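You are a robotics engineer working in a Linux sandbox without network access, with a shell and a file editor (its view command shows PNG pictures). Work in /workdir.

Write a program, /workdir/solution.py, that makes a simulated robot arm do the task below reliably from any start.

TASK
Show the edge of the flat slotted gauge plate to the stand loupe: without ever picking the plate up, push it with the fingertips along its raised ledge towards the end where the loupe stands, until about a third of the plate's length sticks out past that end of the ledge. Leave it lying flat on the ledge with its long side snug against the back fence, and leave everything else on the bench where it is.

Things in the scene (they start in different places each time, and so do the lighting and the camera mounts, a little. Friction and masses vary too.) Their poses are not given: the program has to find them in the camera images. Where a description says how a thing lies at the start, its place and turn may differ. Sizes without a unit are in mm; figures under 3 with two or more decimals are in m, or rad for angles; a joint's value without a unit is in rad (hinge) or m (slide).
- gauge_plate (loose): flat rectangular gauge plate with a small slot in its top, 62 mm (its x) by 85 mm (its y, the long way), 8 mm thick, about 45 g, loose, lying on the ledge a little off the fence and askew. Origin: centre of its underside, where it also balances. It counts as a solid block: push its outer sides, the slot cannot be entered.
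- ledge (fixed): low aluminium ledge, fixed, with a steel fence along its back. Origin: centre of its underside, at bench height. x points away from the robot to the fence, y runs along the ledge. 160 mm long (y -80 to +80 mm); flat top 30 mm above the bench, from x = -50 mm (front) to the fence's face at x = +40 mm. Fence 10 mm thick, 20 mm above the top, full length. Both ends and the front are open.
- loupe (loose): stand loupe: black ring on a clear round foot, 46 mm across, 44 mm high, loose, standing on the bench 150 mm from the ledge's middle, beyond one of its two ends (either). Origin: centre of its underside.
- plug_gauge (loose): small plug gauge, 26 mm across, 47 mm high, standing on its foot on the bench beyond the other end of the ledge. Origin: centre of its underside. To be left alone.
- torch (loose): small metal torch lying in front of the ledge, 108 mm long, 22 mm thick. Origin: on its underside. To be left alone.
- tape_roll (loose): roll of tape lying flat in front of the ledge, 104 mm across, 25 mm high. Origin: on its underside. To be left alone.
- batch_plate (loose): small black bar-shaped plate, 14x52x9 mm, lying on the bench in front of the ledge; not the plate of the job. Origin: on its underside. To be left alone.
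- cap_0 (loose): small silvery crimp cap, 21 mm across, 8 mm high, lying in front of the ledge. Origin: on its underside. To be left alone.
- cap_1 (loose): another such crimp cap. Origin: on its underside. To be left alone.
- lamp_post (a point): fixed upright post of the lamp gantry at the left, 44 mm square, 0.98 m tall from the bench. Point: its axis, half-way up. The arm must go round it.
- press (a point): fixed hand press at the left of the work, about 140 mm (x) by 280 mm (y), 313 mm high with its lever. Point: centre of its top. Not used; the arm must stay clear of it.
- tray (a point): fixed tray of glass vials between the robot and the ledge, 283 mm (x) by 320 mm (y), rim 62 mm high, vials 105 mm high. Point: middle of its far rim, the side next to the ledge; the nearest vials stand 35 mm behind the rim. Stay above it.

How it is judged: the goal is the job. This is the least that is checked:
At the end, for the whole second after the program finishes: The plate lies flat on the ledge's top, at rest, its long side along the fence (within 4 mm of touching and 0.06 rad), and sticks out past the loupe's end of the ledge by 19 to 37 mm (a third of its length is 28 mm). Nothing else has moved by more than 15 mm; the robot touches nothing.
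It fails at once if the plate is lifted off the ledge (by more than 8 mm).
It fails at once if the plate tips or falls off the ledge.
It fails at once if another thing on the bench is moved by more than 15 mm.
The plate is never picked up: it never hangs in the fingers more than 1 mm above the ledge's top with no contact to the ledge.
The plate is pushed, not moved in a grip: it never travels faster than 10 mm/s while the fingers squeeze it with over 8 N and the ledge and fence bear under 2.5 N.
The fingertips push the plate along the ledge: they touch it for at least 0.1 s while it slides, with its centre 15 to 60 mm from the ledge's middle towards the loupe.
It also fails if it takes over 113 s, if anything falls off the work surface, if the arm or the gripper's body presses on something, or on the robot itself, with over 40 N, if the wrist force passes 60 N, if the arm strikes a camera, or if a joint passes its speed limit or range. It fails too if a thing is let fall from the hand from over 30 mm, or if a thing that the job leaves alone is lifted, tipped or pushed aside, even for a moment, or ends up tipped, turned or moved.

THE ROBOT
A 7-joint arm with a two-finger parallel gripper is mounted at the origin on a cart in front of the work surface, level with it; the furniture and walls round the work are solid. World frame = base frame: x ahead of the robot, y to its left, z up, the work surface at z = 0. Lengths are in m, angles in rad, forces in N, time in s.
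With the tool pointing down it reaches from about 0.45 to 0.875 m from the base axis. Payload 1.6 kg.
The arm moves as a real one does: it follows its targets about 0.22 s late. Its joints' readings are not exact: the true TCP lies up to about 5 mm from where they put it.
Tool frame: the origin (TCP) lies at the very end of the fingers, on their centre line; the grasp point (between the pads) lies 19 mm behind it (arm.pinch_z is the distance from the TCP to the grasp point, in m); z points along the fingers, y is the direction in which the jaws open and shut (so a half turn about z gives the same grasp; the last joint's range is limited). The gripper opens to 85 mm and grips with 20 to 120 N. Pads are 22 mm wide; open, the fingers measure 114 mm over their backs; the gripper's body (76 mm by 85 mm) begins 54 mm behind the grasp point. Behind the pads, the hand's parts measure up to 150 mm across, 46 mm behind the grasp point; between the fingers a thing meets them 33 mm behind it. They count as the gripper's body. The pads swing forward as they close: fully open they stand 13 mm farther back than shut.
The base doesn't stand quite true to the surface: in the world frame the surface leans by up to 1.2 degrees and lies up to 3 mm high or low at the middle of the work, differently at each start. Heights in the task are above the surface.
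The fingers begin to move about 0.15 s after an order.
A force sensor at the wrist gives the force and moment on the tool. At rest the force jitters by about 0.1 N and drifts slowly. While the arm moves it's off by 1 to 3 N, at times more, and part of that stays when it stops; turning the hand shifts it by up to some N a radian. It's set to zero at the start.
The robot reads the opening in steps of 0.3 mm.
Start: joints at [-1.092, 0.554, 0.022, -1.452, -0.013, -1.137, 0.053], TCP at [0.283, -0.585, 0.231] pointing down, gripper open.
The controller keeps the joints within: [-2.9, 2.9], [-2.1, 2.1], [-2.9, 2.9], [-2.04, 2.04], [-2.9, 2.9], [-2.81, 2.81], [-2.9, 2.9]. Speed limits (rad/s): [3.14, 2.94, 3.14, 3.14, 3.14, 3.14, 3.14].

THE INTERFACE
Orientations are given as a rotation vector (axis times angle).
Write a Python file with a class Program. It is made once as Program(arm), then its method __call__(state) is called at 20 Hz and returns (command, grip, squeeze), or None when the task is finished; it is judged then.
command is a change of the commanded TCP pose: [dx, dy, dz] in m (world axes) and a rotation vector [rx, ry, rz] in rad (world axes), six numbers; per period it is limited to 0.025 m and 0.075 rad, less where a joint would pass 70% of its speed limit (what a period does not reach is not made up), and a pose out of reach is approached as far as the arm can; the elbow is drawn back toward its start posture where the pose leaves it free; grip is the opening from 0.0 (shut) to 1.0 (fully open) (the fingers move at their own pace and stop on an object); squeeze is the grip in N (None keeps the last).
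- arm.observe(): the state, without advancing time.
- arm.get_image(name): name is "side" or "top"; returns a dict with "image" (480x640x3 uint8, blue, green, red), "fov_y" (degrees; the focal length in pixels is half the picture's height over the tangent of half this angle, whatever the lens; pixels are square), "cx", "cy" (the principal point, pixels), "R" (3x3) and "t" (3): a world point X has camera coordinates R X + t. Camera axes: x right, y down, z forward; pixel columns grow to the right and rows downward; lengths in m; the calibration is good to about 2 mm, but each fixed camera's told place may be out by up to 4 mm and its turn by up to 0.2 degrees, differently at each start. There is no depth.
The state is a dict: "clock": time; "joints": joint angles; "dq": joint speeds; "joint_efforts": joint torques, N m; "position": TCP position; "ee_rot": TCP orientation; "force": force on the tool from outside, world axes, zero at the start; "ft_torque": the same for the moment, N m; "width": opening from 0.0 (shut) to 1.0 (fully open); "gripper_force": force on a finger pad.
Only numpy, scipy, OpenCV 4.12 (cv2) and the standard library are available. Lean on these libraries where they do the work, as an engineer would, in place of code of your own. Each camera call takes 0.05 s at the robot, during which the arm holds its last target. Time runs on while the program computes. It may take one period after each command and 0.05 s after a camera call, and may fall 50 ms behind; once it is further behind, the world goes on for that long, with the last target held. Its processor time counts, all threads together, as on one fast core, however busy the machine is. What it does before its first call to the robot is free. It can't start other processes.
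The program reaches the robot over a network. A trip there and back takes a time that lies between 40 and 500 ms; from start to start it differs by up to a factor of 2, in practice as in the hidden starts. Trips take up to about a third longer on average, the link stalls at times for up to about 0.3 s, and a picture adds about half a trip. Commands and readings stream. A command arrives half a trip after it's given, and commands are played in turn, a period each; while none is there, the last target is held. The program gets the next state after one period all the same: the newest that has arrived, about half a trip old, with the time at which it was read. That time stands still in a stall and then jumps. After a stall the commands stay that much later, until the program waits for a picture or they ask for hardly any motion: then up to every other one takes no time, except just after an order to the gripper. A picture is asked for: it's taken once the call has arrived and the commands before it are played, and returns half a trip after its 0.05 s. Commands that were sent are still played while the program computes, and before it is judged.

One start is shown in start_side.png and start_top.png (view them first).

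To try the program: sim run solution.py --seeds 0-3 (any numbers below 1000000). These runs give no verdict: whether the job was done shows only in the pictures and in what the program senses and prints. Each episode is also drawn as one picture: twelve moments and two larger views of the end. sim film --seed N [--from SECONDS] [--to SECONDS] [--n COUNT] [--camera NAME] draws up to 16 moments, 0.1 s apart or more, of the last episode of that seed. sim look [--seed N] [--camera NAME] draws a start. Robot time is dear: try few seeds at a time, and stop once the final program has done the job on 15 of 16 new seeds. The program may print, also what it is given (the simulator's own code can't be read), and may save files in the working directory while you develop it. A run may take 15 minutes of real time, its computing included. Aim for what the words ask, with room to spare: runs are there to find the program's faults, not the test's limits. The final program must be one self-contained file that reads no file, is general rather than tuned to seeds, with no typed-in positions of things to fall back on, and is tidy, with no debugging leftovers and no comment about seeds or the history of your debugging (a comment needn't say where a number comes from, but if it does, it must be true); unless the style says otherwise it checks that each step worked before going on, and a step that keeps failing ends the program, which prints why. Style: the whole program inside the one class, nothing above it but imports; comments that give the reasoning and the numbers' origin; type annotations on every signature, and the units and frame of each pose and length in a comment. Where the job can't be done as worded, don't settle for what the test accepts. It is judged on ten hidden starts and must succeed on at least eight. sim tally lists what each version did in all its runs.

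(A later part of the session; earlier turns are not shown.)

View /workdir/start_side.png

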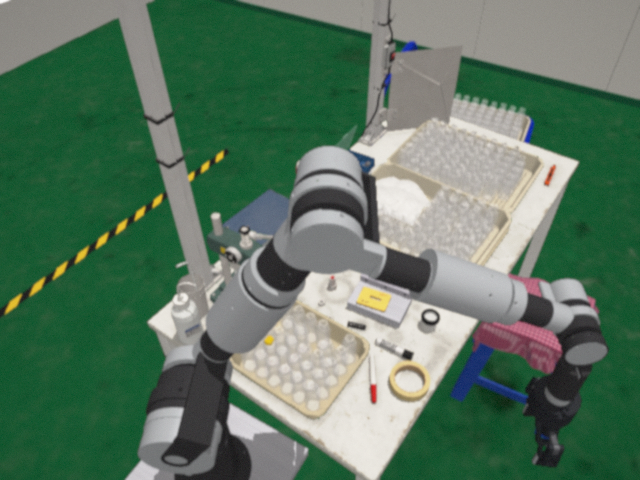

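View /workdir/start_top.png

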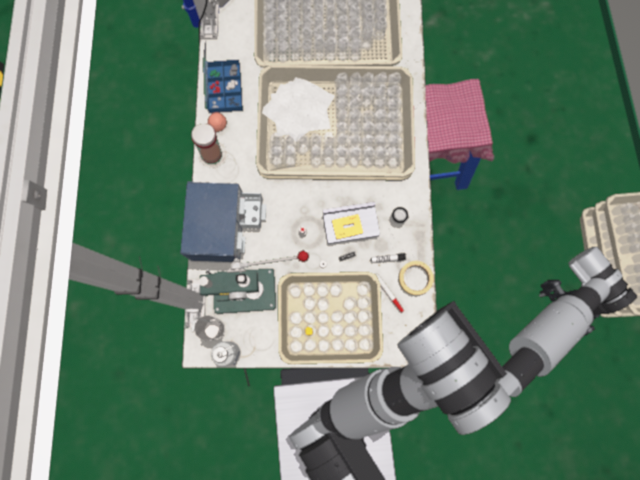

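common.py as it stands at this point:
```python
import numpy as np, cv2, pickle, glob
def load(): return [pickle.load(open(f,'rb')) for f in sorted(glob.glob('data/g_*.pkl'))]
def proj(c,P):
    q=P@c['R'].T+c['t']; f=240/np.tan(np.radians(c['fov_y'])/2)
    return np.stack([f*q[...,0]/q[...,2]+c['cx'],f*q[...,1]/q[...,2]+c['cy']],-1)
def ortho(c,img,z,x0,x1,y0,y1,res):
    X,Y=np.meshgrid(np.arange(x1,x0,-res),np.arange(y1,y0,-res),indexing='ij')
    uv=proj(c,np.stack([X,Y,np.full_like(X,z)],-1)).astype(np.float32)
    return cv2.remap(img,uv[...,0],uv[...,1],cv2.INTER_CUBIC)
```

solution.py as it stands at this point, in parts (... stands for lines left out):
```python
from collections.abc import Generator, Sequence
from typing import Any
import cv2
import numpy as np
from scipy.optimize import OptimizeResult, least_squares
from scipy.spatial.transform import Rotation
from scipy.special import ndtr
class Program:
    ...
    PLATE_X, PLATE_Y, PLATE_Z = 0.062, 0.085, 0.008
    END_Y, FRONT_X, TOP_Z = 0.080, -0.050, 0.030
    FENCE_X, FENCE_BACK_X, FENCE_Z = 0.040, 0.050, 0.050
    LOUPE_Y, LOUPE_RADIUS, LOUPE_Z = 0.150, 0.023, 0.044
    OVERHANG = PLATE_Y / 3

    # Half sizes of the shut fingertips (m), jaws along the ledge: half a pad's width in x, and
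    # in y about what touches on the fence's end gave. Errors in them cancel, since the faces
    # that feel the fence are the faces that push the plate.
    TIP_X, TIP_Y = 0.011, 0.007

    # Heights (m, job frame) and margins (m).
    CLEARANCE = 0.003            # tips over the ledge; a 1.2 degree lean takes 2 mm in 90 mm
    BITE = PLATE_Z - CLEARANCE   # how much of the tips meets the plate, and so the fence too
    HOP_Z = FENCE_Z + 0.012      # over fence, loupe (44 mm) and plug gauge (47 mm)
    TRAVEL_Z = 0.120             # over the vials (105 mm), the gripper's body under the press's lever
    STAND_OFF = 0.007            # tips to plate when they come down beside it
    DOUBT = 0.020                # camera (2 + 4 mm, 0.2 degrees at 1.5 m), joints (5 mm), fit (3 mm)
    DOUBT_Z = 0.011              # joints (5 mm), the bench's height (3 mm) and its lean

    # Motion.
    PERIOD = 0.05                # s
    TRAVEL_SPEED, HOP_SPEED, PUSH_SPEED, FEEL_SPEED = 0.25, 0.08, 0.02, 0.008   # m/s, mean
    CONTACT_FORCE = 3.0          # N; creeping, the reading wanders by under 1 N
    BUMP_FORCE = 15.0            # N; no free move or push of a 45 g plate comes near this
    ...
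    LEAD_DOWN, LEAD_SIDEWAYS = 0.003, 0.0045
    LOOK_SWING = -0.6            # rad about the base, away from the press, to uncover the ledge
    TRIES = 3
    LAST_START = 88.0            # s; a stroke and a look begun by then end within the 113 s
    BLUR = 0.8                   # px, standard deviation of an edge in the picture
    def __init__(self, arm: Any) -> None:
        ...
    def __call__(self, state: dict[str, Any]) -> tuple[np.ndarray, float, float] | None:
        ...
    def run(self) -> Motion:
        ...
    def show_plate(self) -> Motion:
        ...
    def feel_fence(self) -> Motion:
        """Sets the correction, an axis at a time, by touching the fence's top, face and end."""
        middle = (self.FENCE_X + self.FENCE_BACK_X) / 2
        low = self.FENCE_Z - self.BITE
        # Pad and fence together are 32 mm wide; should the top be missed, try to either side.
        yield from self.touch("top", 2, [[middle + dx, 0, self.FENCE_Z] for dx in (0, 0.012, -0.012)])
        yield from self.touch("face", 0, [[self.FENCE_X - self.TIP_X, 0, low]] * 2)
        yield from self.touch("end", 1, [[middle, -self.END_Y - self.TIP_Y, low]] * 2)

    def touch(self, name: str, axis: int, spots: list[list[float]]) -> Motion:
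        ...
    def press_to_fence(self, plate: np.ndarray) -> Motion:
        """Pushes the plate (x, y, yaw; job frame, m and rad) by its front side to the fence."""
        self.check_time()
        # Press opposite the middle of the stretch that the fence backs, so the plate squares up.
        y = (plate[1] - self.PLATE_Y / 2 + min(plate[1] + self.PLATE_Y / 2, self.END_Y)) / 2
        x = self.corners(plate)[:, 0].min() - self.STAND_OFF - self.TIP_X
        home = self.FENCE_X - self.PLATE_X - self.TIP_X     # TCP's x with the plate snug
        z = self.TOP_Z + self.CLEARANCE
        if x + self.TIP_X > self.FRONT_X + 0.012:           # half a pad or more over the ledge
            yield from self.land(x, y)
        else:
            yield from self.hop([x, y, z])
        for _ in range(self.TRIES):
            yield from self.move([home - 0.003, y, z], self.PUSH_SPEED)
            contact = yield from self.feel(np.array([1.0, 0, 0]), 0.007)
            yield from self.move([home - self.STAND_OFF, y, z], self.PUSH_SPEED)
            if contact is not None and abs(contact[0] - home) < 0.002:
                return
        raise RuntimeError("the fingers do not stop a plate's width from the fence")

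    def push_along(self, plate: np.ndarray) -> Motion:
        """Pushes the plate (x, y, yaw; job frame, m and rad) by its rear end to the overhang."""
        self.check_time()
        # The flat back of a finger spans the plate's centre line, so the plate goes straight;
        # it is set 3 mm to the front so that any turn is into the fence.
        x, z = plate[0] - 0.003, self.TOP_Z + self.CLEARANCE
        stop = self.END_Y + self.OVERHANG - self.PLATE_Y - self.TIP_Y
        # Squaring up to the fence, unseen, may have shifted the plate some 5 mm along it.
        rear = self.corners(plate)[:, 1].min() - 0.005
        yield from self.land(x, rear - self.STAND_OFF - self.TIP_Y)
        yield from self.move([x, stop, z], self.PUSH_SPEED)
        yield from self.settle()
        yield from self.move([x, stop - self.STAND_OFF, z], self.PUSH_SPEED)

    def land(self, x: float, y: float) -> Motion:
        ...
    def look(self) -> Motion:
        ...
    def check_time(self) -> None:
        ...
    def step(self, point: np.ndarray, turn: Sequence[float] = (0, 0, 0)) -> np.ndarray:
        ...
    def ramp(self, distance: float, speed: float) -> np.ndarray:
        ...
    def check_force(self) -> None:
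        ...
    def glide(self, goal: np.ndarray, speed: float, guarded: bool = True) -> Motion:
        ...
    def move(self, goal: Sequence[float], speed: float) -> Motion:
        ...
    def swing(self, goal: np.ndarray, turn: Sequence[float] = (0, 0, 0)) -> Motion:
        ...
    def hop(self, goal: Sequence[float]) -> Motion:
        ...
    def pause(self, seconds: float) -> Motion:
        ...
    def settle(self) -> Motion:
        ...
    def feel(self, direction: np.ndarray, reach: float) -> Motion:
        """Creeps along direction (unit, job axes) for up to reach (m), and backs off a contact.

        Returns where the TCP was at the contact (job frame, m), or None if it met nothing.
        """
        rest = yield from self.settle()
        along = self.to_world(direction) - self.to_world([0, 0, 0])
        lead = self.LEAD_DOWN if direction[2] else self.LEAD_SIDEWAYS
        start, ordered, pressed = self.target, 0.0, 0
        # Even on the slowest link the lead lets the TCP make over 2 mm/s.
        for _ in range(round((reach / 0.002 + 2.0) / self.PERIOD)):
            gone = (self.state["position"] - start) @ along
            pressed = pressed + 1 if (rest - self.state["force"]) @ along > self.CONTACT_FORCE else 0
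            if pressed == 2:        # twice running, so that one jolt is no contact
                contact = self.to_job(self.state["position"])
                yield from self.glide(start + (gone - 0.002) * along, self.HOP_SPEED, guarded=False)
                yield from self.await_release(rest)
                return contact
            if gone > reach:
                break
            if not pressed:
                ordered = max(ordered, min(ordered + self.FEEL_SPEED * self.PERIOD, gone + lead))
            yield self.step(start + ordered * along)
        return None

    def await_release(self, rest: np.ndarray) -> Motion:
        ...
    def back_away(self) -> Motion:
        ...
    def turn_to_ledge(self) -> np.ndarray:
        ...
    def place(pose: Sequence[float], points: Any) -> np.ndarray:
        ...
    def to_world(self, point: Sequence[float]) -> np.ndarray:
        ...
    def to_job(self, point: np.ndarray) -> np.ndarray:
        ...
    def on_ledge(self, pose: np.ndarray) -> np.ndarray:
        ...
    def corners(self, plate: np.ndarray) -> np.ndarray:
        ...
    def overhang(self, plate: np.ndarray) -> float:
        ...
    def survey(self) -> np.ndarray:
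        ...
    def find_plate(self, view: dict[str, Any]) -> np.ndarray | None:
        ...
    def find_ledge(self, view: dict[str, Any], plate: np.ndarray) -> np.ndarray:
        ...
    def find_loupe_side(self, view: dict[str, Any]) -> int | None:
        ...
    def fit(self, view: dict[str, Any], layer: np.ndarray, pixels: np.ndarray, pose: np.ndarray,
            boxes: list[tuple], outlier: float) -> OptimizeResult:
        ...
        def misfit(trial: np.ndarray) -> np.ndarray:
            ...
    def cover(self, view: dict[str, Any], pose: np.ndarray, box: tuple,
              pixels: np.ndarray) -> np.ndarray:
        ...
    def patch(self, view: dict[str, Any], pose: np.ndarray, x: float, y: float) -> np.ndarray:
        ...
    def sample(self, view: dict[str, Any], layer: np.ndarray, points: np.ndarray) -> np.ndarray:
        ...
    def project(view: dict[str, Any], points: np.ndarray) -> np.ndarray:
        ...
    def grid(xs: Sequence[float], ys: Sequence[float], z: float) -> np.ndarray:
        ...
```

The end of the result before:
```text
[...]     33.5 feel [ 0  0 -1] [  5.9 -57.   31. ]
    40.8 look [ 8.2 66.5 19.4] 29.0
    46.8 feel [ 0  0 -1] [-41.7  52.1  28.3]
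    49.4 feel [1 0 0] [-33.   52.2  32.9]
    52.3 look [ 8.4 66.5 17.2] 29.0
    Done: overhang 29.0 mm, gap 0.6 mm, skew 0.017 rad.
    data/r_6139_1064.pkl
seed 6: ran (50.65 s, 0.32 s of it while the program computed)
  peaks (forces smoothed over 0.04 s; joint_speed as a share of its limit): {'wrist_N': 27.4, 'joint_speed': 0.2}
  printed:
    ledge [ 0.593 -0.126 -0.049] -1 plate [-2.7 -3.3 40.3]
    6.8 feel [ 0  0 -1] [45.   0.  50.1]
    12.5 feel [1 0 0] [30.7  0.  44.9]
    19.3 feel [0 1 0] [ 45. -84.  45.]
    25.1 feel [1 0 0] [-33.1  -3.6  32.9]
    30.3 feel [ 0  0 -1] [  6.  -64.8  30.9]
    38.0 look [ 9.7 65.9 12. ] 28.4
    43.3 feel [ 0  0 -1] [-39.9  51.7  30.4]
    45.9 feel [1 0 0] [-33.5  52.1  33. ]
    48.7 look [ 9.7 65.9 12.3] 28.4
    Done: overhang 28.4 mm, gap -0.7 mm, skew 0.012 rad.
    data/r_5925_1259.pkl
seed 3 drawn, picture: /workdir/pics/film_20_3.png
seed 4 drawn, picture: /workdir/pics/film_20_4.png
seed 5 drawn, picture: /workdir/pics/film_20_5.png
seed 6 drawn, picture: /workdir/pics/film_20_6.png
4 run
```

```bash
cd /workdir; cat > chk.py <<'E'
from common import *; from solution import Program
np.set_printoptions(precision=1,suppress=True,linewidth=200)
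T=[]
for f in sorted(glob.glob('data/r_*.pkl')):
    d=pickle.load(open(f,'rb')); P=Program(None); P.ledge=d['ledge']; P.side=d['side']; out=[]
    for v in (d['views'][-1],d['sidev']):
        p=P.find_plate(v)
        if p is None: out.append(None); continue
        b,g,r=cv2.split(v['image'].astype(np.float32)); x,y=.031,.0425
        q=P.fit(v,np.minimum(g,r)-b,P.patch(v,p,x+.01,y+.01),p,[((-x,x),(-y,y),(.038,))],10).x
        out+= [P.on_ledge(p)*1e3,P.on_ledge(q)*1e3]
    print(f,*out)
    row=[]
    for v in (d['views'][-1],d['sidev']):
        G=P.grid(np.arange(.075,-.075,-.0004),np.arange(.19,-.19,-.0004),.038)
        row.append(cv2.remap(v['image'],np.float32(P.project(v,P.place(P.ledge,G))),None,cv2.INTER_CUBIC))
    T.append(np.hstack(row))
cv2.imwrite('z.png',np.vstack(T[:5]))
E
python3 chk.py
```

View /workdir/z.png

```text
data/r_5867_1772.pkl [ 9.7 64.6  9.9] [ 9.7 64.2  2.6] [ 9.2 53.6 17. ] [ 9.8 53.7  6.1]
data/r_5925_1259.pkl [ 9.7 65.9 12.3] [ 9.6 66.   6.9] [11.5 63.5 13. ] [11.9 63.2 10.2]
data/r_6139_1064.pkl [ 8.4 66.5 17.2] [ 8.4 66.6 12.5] [ 7.3 68.2 24.9] [ 7.8 67.8 17.1]
data/r_6172_434.pkl [ 7.8 66.6 19.9] [ 7.6 66.6 15.8] [ 5.6 67.9 16.8] [ 6.3 67.3 16.5]
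data/r_6347_566.pkl [ 8.1 63.4 10.9] [ 8.2 63.   6.7] [ 5.1 59.3 33.8] [ 5.6 58.6 19.1]
data/r_6363_1736.pkl [ 8.9 64.6 17.7] [ 8.9 64.6 10.8] [11.6 64.4 15.9] [11.9 64.7  9. ]
```

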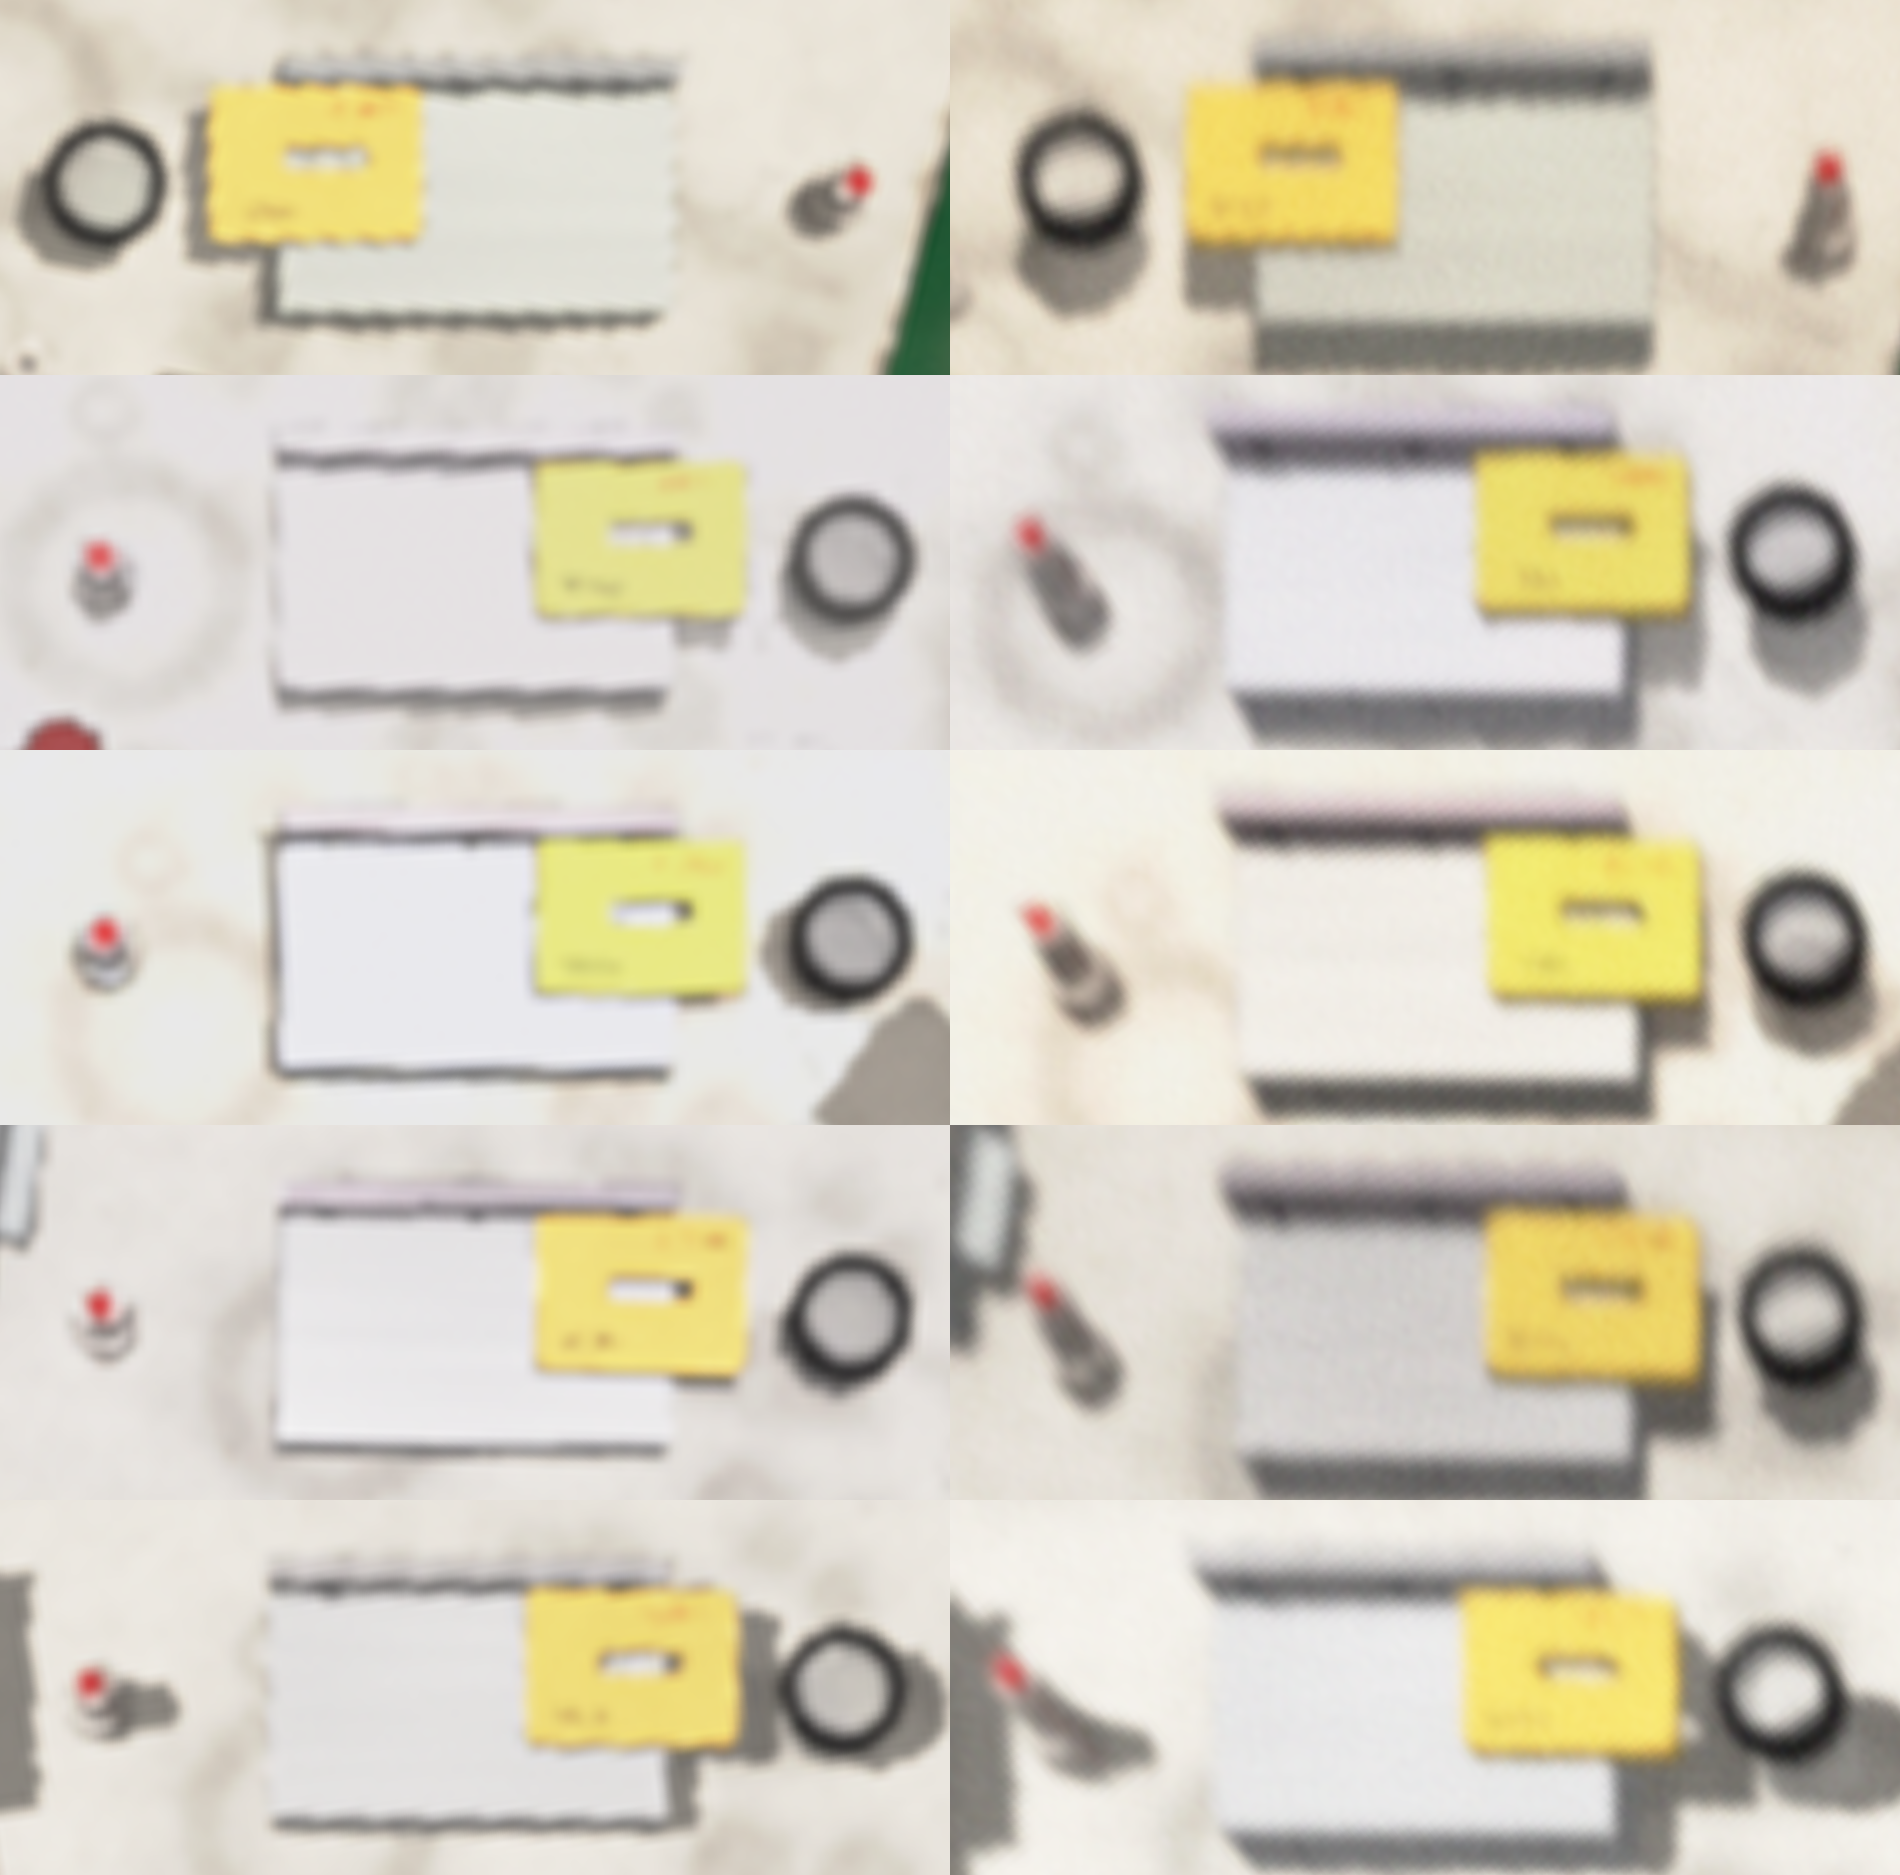

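```bash
cd /workdir; python3 - <<'E'
s=open('solution.py').read()
def rep(a,b):
    global s
    assert s.count(a)==1,a
    s=s.replace(a,b)
rep("TIP_X, TIP_Y = 0.011, 0.007","TIP_X, TIP_Y = 0.011, 0.009")
rep("# over the vials (105 mm), the gripper's body under the press's lever","# over the vials (105 mm), yet low beside the press's lever")
rep("    DOUBT = 0.020                # camera (2 + 4 mm, 0.2 degrees at 1.5 m), joints (5 mm), fit (3 mm)","    DOUBT = 0.020                # camera (6 mm, 0.2 degrees at 1.5 m), joints (5 mm), fit (3 mm)")
rep("# Even on the slowest link the lead lets the TCP make over 2 mm/s.","# The time allowed is for a slow link, on which the lead holds the TCP to some 2 mm/s.")
rep("""        yield from self.touch("top", 2, [[middle + dx, 0, self.FENCE_Z] for dx in (0, 0.012, -0.012)])
""","""        tops = [[middle + dx, 0, self.FENCE_Z] for dx in (0, 0.012, -0.012)]
        yield from self.touch("top", 2, tops)
""")
rep("""            pressed = pressed + 1 if (rest - self.state["force"]) @ along > self.CONTACT_FORCE else 0
""","""            resistance = (rest - self.state["force"]) @ along
            pressed = pressed + 1 if resistance > self.CONTACT_FORCE else 0
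""")
rep("""        self.check_time()
        # Press opposite""","""        self.check_time()
        # Press opposite""")
open('solution.py','w').write(s)
E
awk 'length>101{print FILENAME":"FNR}' solution.py
for s in $(seq 100 147); do sim look --seed $s --camera top; done | awk '{print $2}' > looks.txt
cat > tv3.py <<'E'
from common import *; from solution import Program
np.set_printoptions(precision=0,suppress=True,linewidth=200)
c0=load()[3]['top'][0];T=[]
for f in open('looks.txt').read().split():
    c=dict(c0,image=cv2.imread(f))
    class A:
        def get_image(s,n): return c
    P=Program(A())
    try: p=P.survey()
    except RuntimeError as e: print(f,e); continue
    print(f[-7:],P.ledge*1e3,P.side,p*1e3)
    G=P.grid(np.arange(.075,-.075,-.0008),np.arange(.19,-.19,-.0008),.035)
    z=cv2.remap(c['image'],np.float32(P.project(c,P.place(P.ledge,G))),None,cv2.INTER_CUBIC)
    cv2.rectangle(z,(137,44),(337,156),(0,0,255),1); cv2.circle(z,(int((.19-P.side*.15)/.0008),94),4,(255,0,0),-1); T.append(z)
T+=[T[0]*0]*(48-len(T))
cv2.imwrite('z.png',np.vstack([np.hstack(T[i:i+4]) for i in range(0,48,4)]))
E
python3 tv3.py
```

View /workdir/z.png

```text
k_8.png [ 632. -152. -129.] -1 [  -3.   -2. -104.]
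k_9.png [640. -72.  43.] -1 [-11.  -9.  26.]
_10.png [ 618. -193. -169.] 1 [-5. -0. 14.]
_11.png [ 591. -172.  106.] 1 [ -5. -11.  39.]
_12.png [ 575. -171. -277.] -1 [-8. -6. 23.]
_13.png [650. -89.   8.] 1 [-10.  -9.  12.]
/workdir/pics/look_14.png the loupe is not seen 150 mm from the ledge's middle
_15.png [ 645. -108. -163.] 1 [ -6.  14. -78.]
_16.png [ 596. -107. -193.] 1 [-12. -14.  98.]
_17.png [ 578. -119. -108.] -1 [  1.  15. 173.]
_18.png [ 559. -100.  -75.] -1 [ -9.  -8. -46.]
_19.png [621. -93.  -4.] -1 [ -8. -30.  83.]
_20.png [ 606. -144. -274.] 1 [-13.  -1. -55.]
_21.png [ 618. -179.  -30.] 1 [-10.  14. -76.]
_22.png [ 585. -187.   13.] 1 [-7.  4.  5.]
_23.png [570. -77.  41.] -1 [-14.  11.  19.]
_24.png [637. -63. 159.] 1 [-9.  1.  6.]
_25.png [ 555. -128. -161.] -1 [ 2.  5. 92.]
_26.png [ 576.  -63. -153.] 1 [ -8. -14. 105.]
_27.png [ 648.  -55. -112.] -1 [ -6.  13. 119.]
_28.png [662. -56. 116.] -1 [-8. -1. 24.]
_29.png [616. -36. 119.] -1 [-8. -7. 28.]
_30.png [ 637. -101.  -63.] 1 [ -6.  -2. -96.]
_31.png [ 625. -163. -147.] 1 [-11.   6. -51.]
_32.png [ 573. -146.  -28.] 1 [-7. 12. 13.]
_33.png [ 687. -117. -186.] -1 [-13.  -9. -95.]
_34.png [623. -85. 265.] -1 [ -5.  -2. -25.]
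_35.png [ 624. -122.   94.] -1 [ -12.   -4. -113.]
_36.png [632. -62. 191.] 1 [-13.  -3. -77.]
_37.png [ 533. -110.   -6.] 1 [ -3.   9. 120.]
_38.png [673. -42.  66.] -1 [-6.  4.  4.]
_39.png [ 655.  -77. -213.] -1 [-11. -13. -17.]
/workdir/pics/look_40.png the loupe is not seen 150 mm from the ledge's middle
_41.png [ 594. -173.   42.] 1 [-7. -9. 92.]
_42.png [ 582. -154.  -18.] 1 [-11.   7.  35.]
_43.png [664. -60. 144.] 1 [-12.  -9.   6.]
_44.png [ 592. -118. -144.] 1 [ -5.   0. -69.]
_45.png [612. -32.  38.] -1 [-9.  1. 44.]
_46.png [636. -91. 181.] -1 [-5. -1. 79.]
_47.png [ 551. -176. -292.] 1 [ -1.  -6. 159.]
_48.png [ 619. -126.   37.] 1 [ -3.   0. -19.]
_49.png [ 618. -125. -110.] -1 [-4.  3. 66.]
_50.png [560. -79. 167.] -1 [ -6. -12.  56.]
_51.png [ 657. -200.   36.] 1 [ -7.  10. -90.]
_52.png [ 599. -160. -131.] -1 [-10.  12. -88.]
_53.png [ 683.  -71. -111.] -1 [ -5.  -5. -65.]
_54.png [ 612. -100.  -36.] 1 [ -0. -13.  92.]
_55.png [ 614. -157.  114.] 1 [-6. -9. 47.]
```

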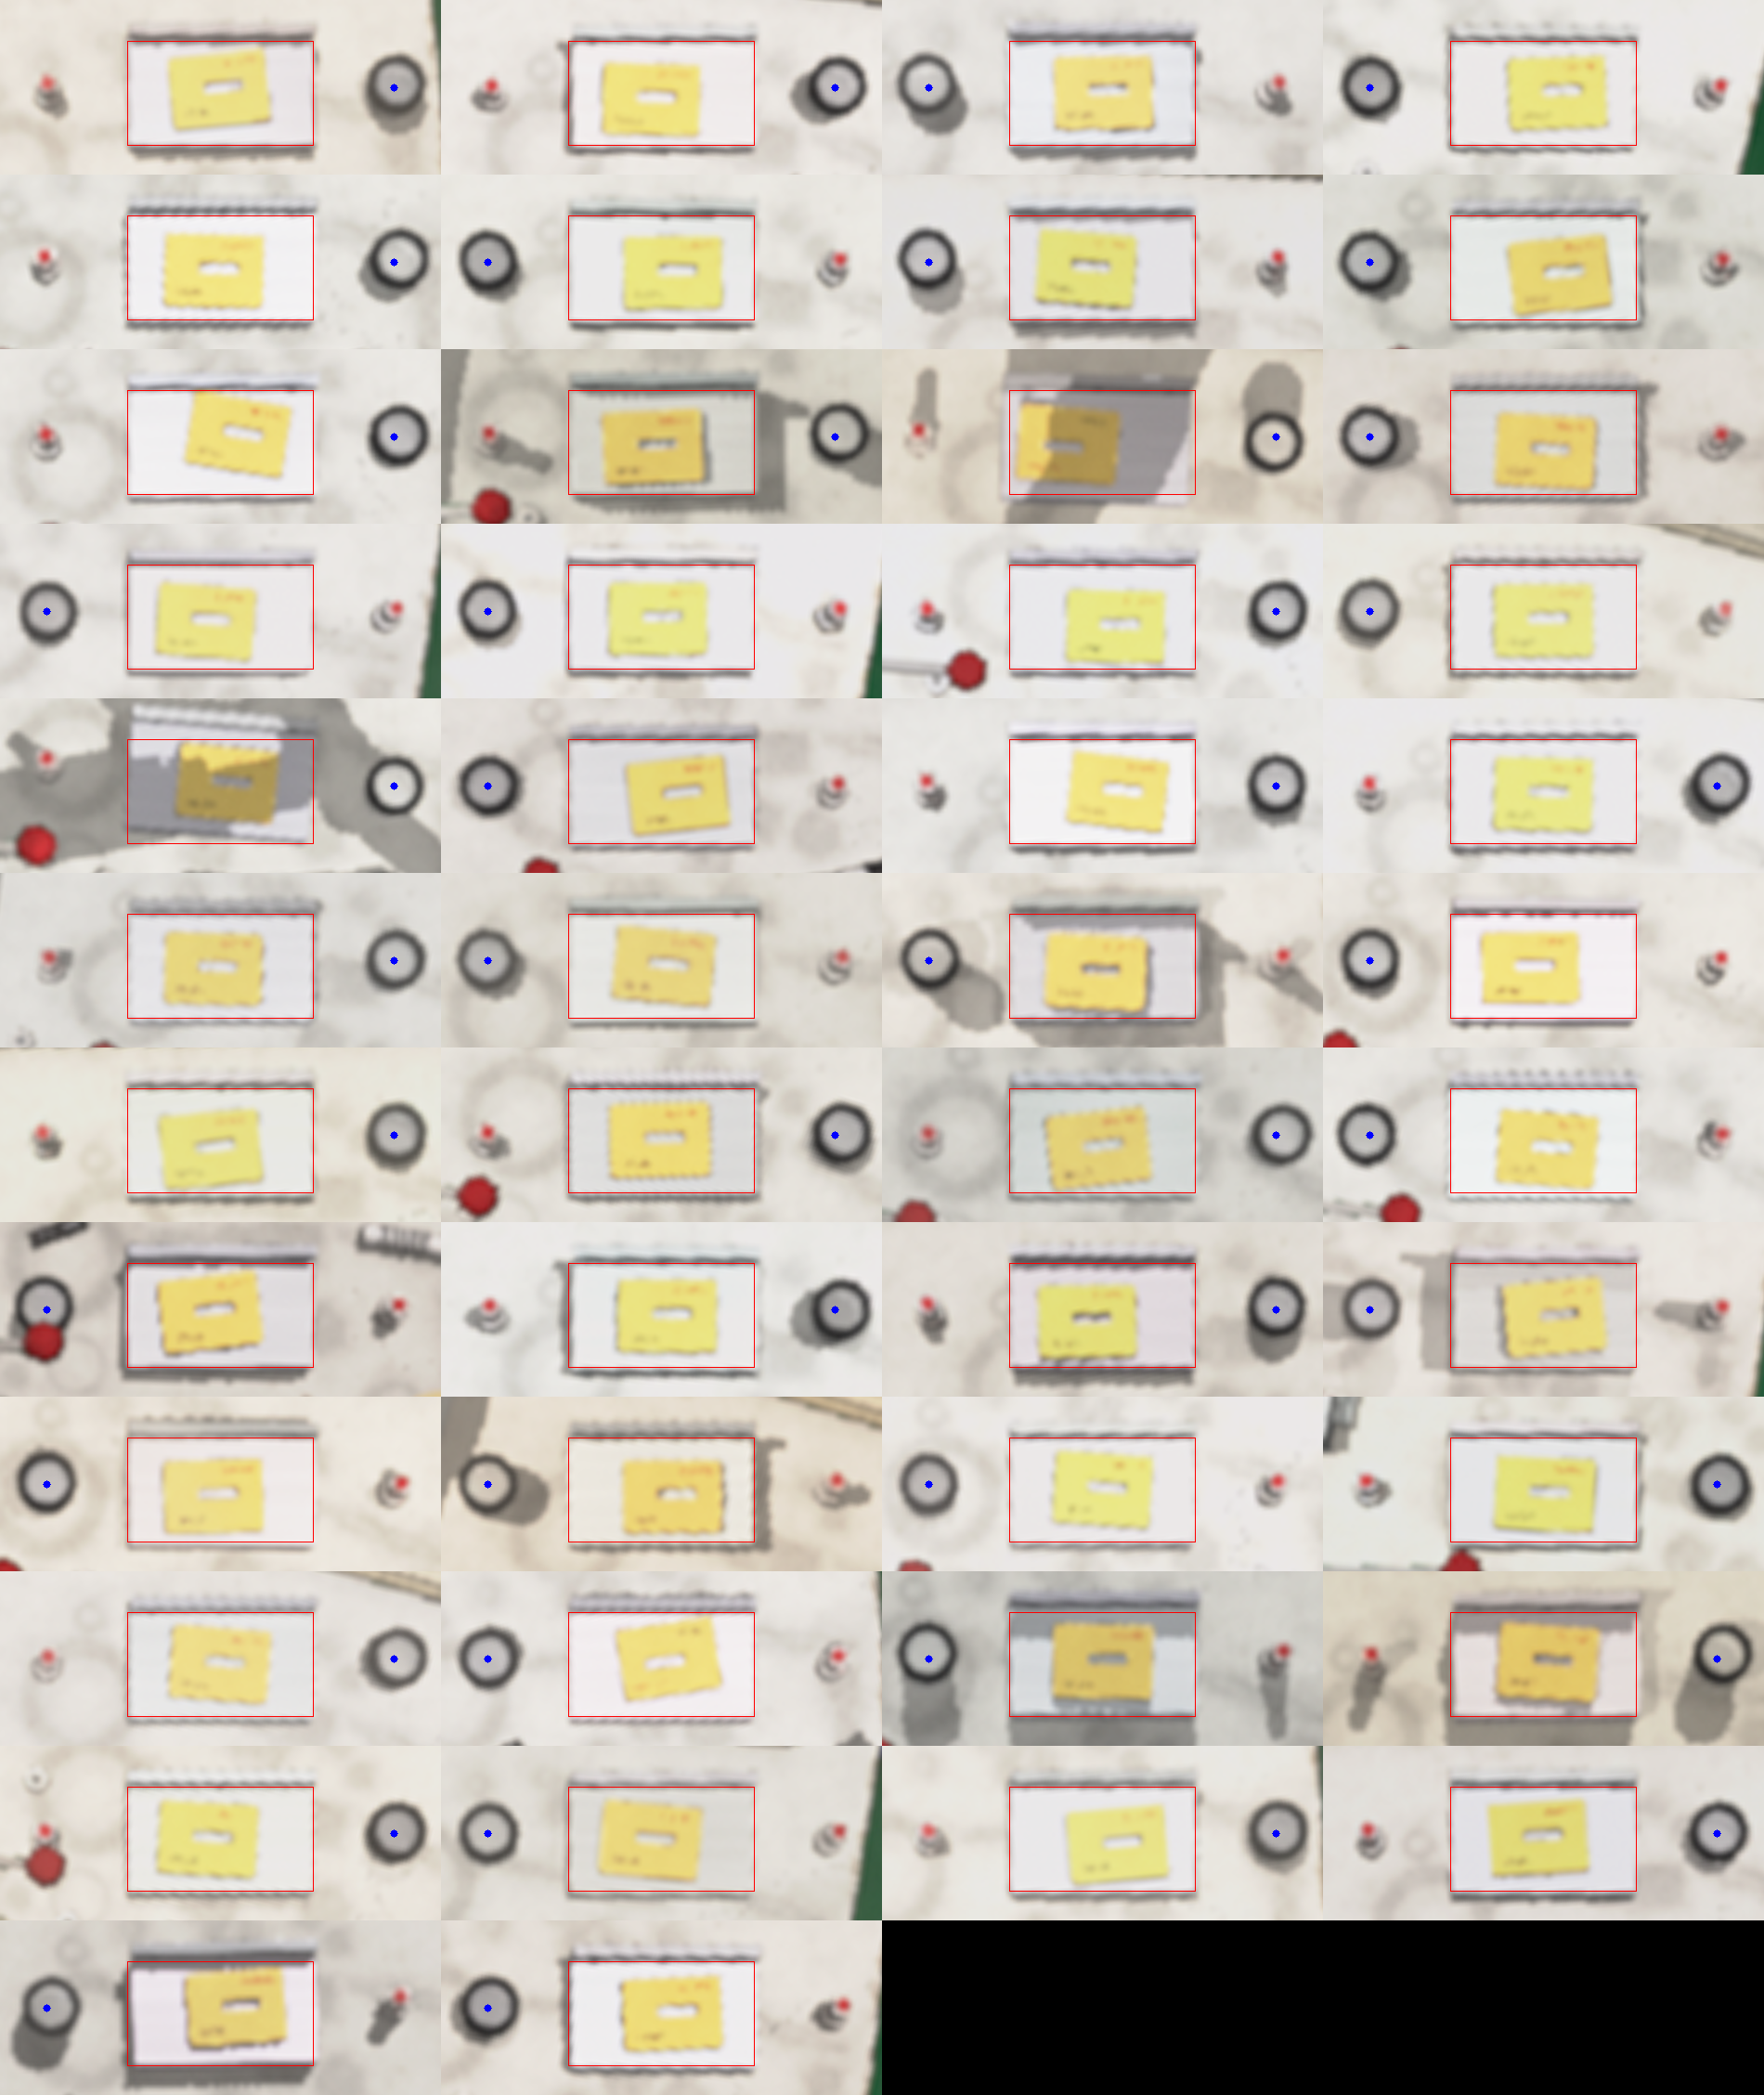

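```bash
cd /workdir; python3 -c "
import cv2,numpy as np
T=[cv2.resize(cv2.imread(f'pics/look_{i}.png')[160:290,270:440],None,fx=5,fy=5,interpolation=cv2.INTER_CUBIC) for i in (14,40,19,25)]
cv2.imwrite('z.png',np.vstack([np.hstack(T[:2]),np.hstack(T[2:])]))"; for s in 106 132 111 117; do sim look --seed $s --camera side; done; python3 -c "
import cv2,numpy as np
T=[cv2.resize(cv2.imread(f'pics/look_{i}.png')[230:360,290:460],None,fx=4,fy=4,interpolation=cv2.INTER_CUBIC) for i in (56,57,58,59)]
cv2.imwrite('z2.png',np.vstack([np.hstack(T[:2]),np.hstack(T[2:])]))"
```

View /workdir/z.png

View /workdir/z2.png

```text
picture: /workdir/pics/look_56.png
picture: /workdir/pics/look_57.png
picture: /workdir/pics/look_58.png
picture: /workdir/pics/look_59.png
```

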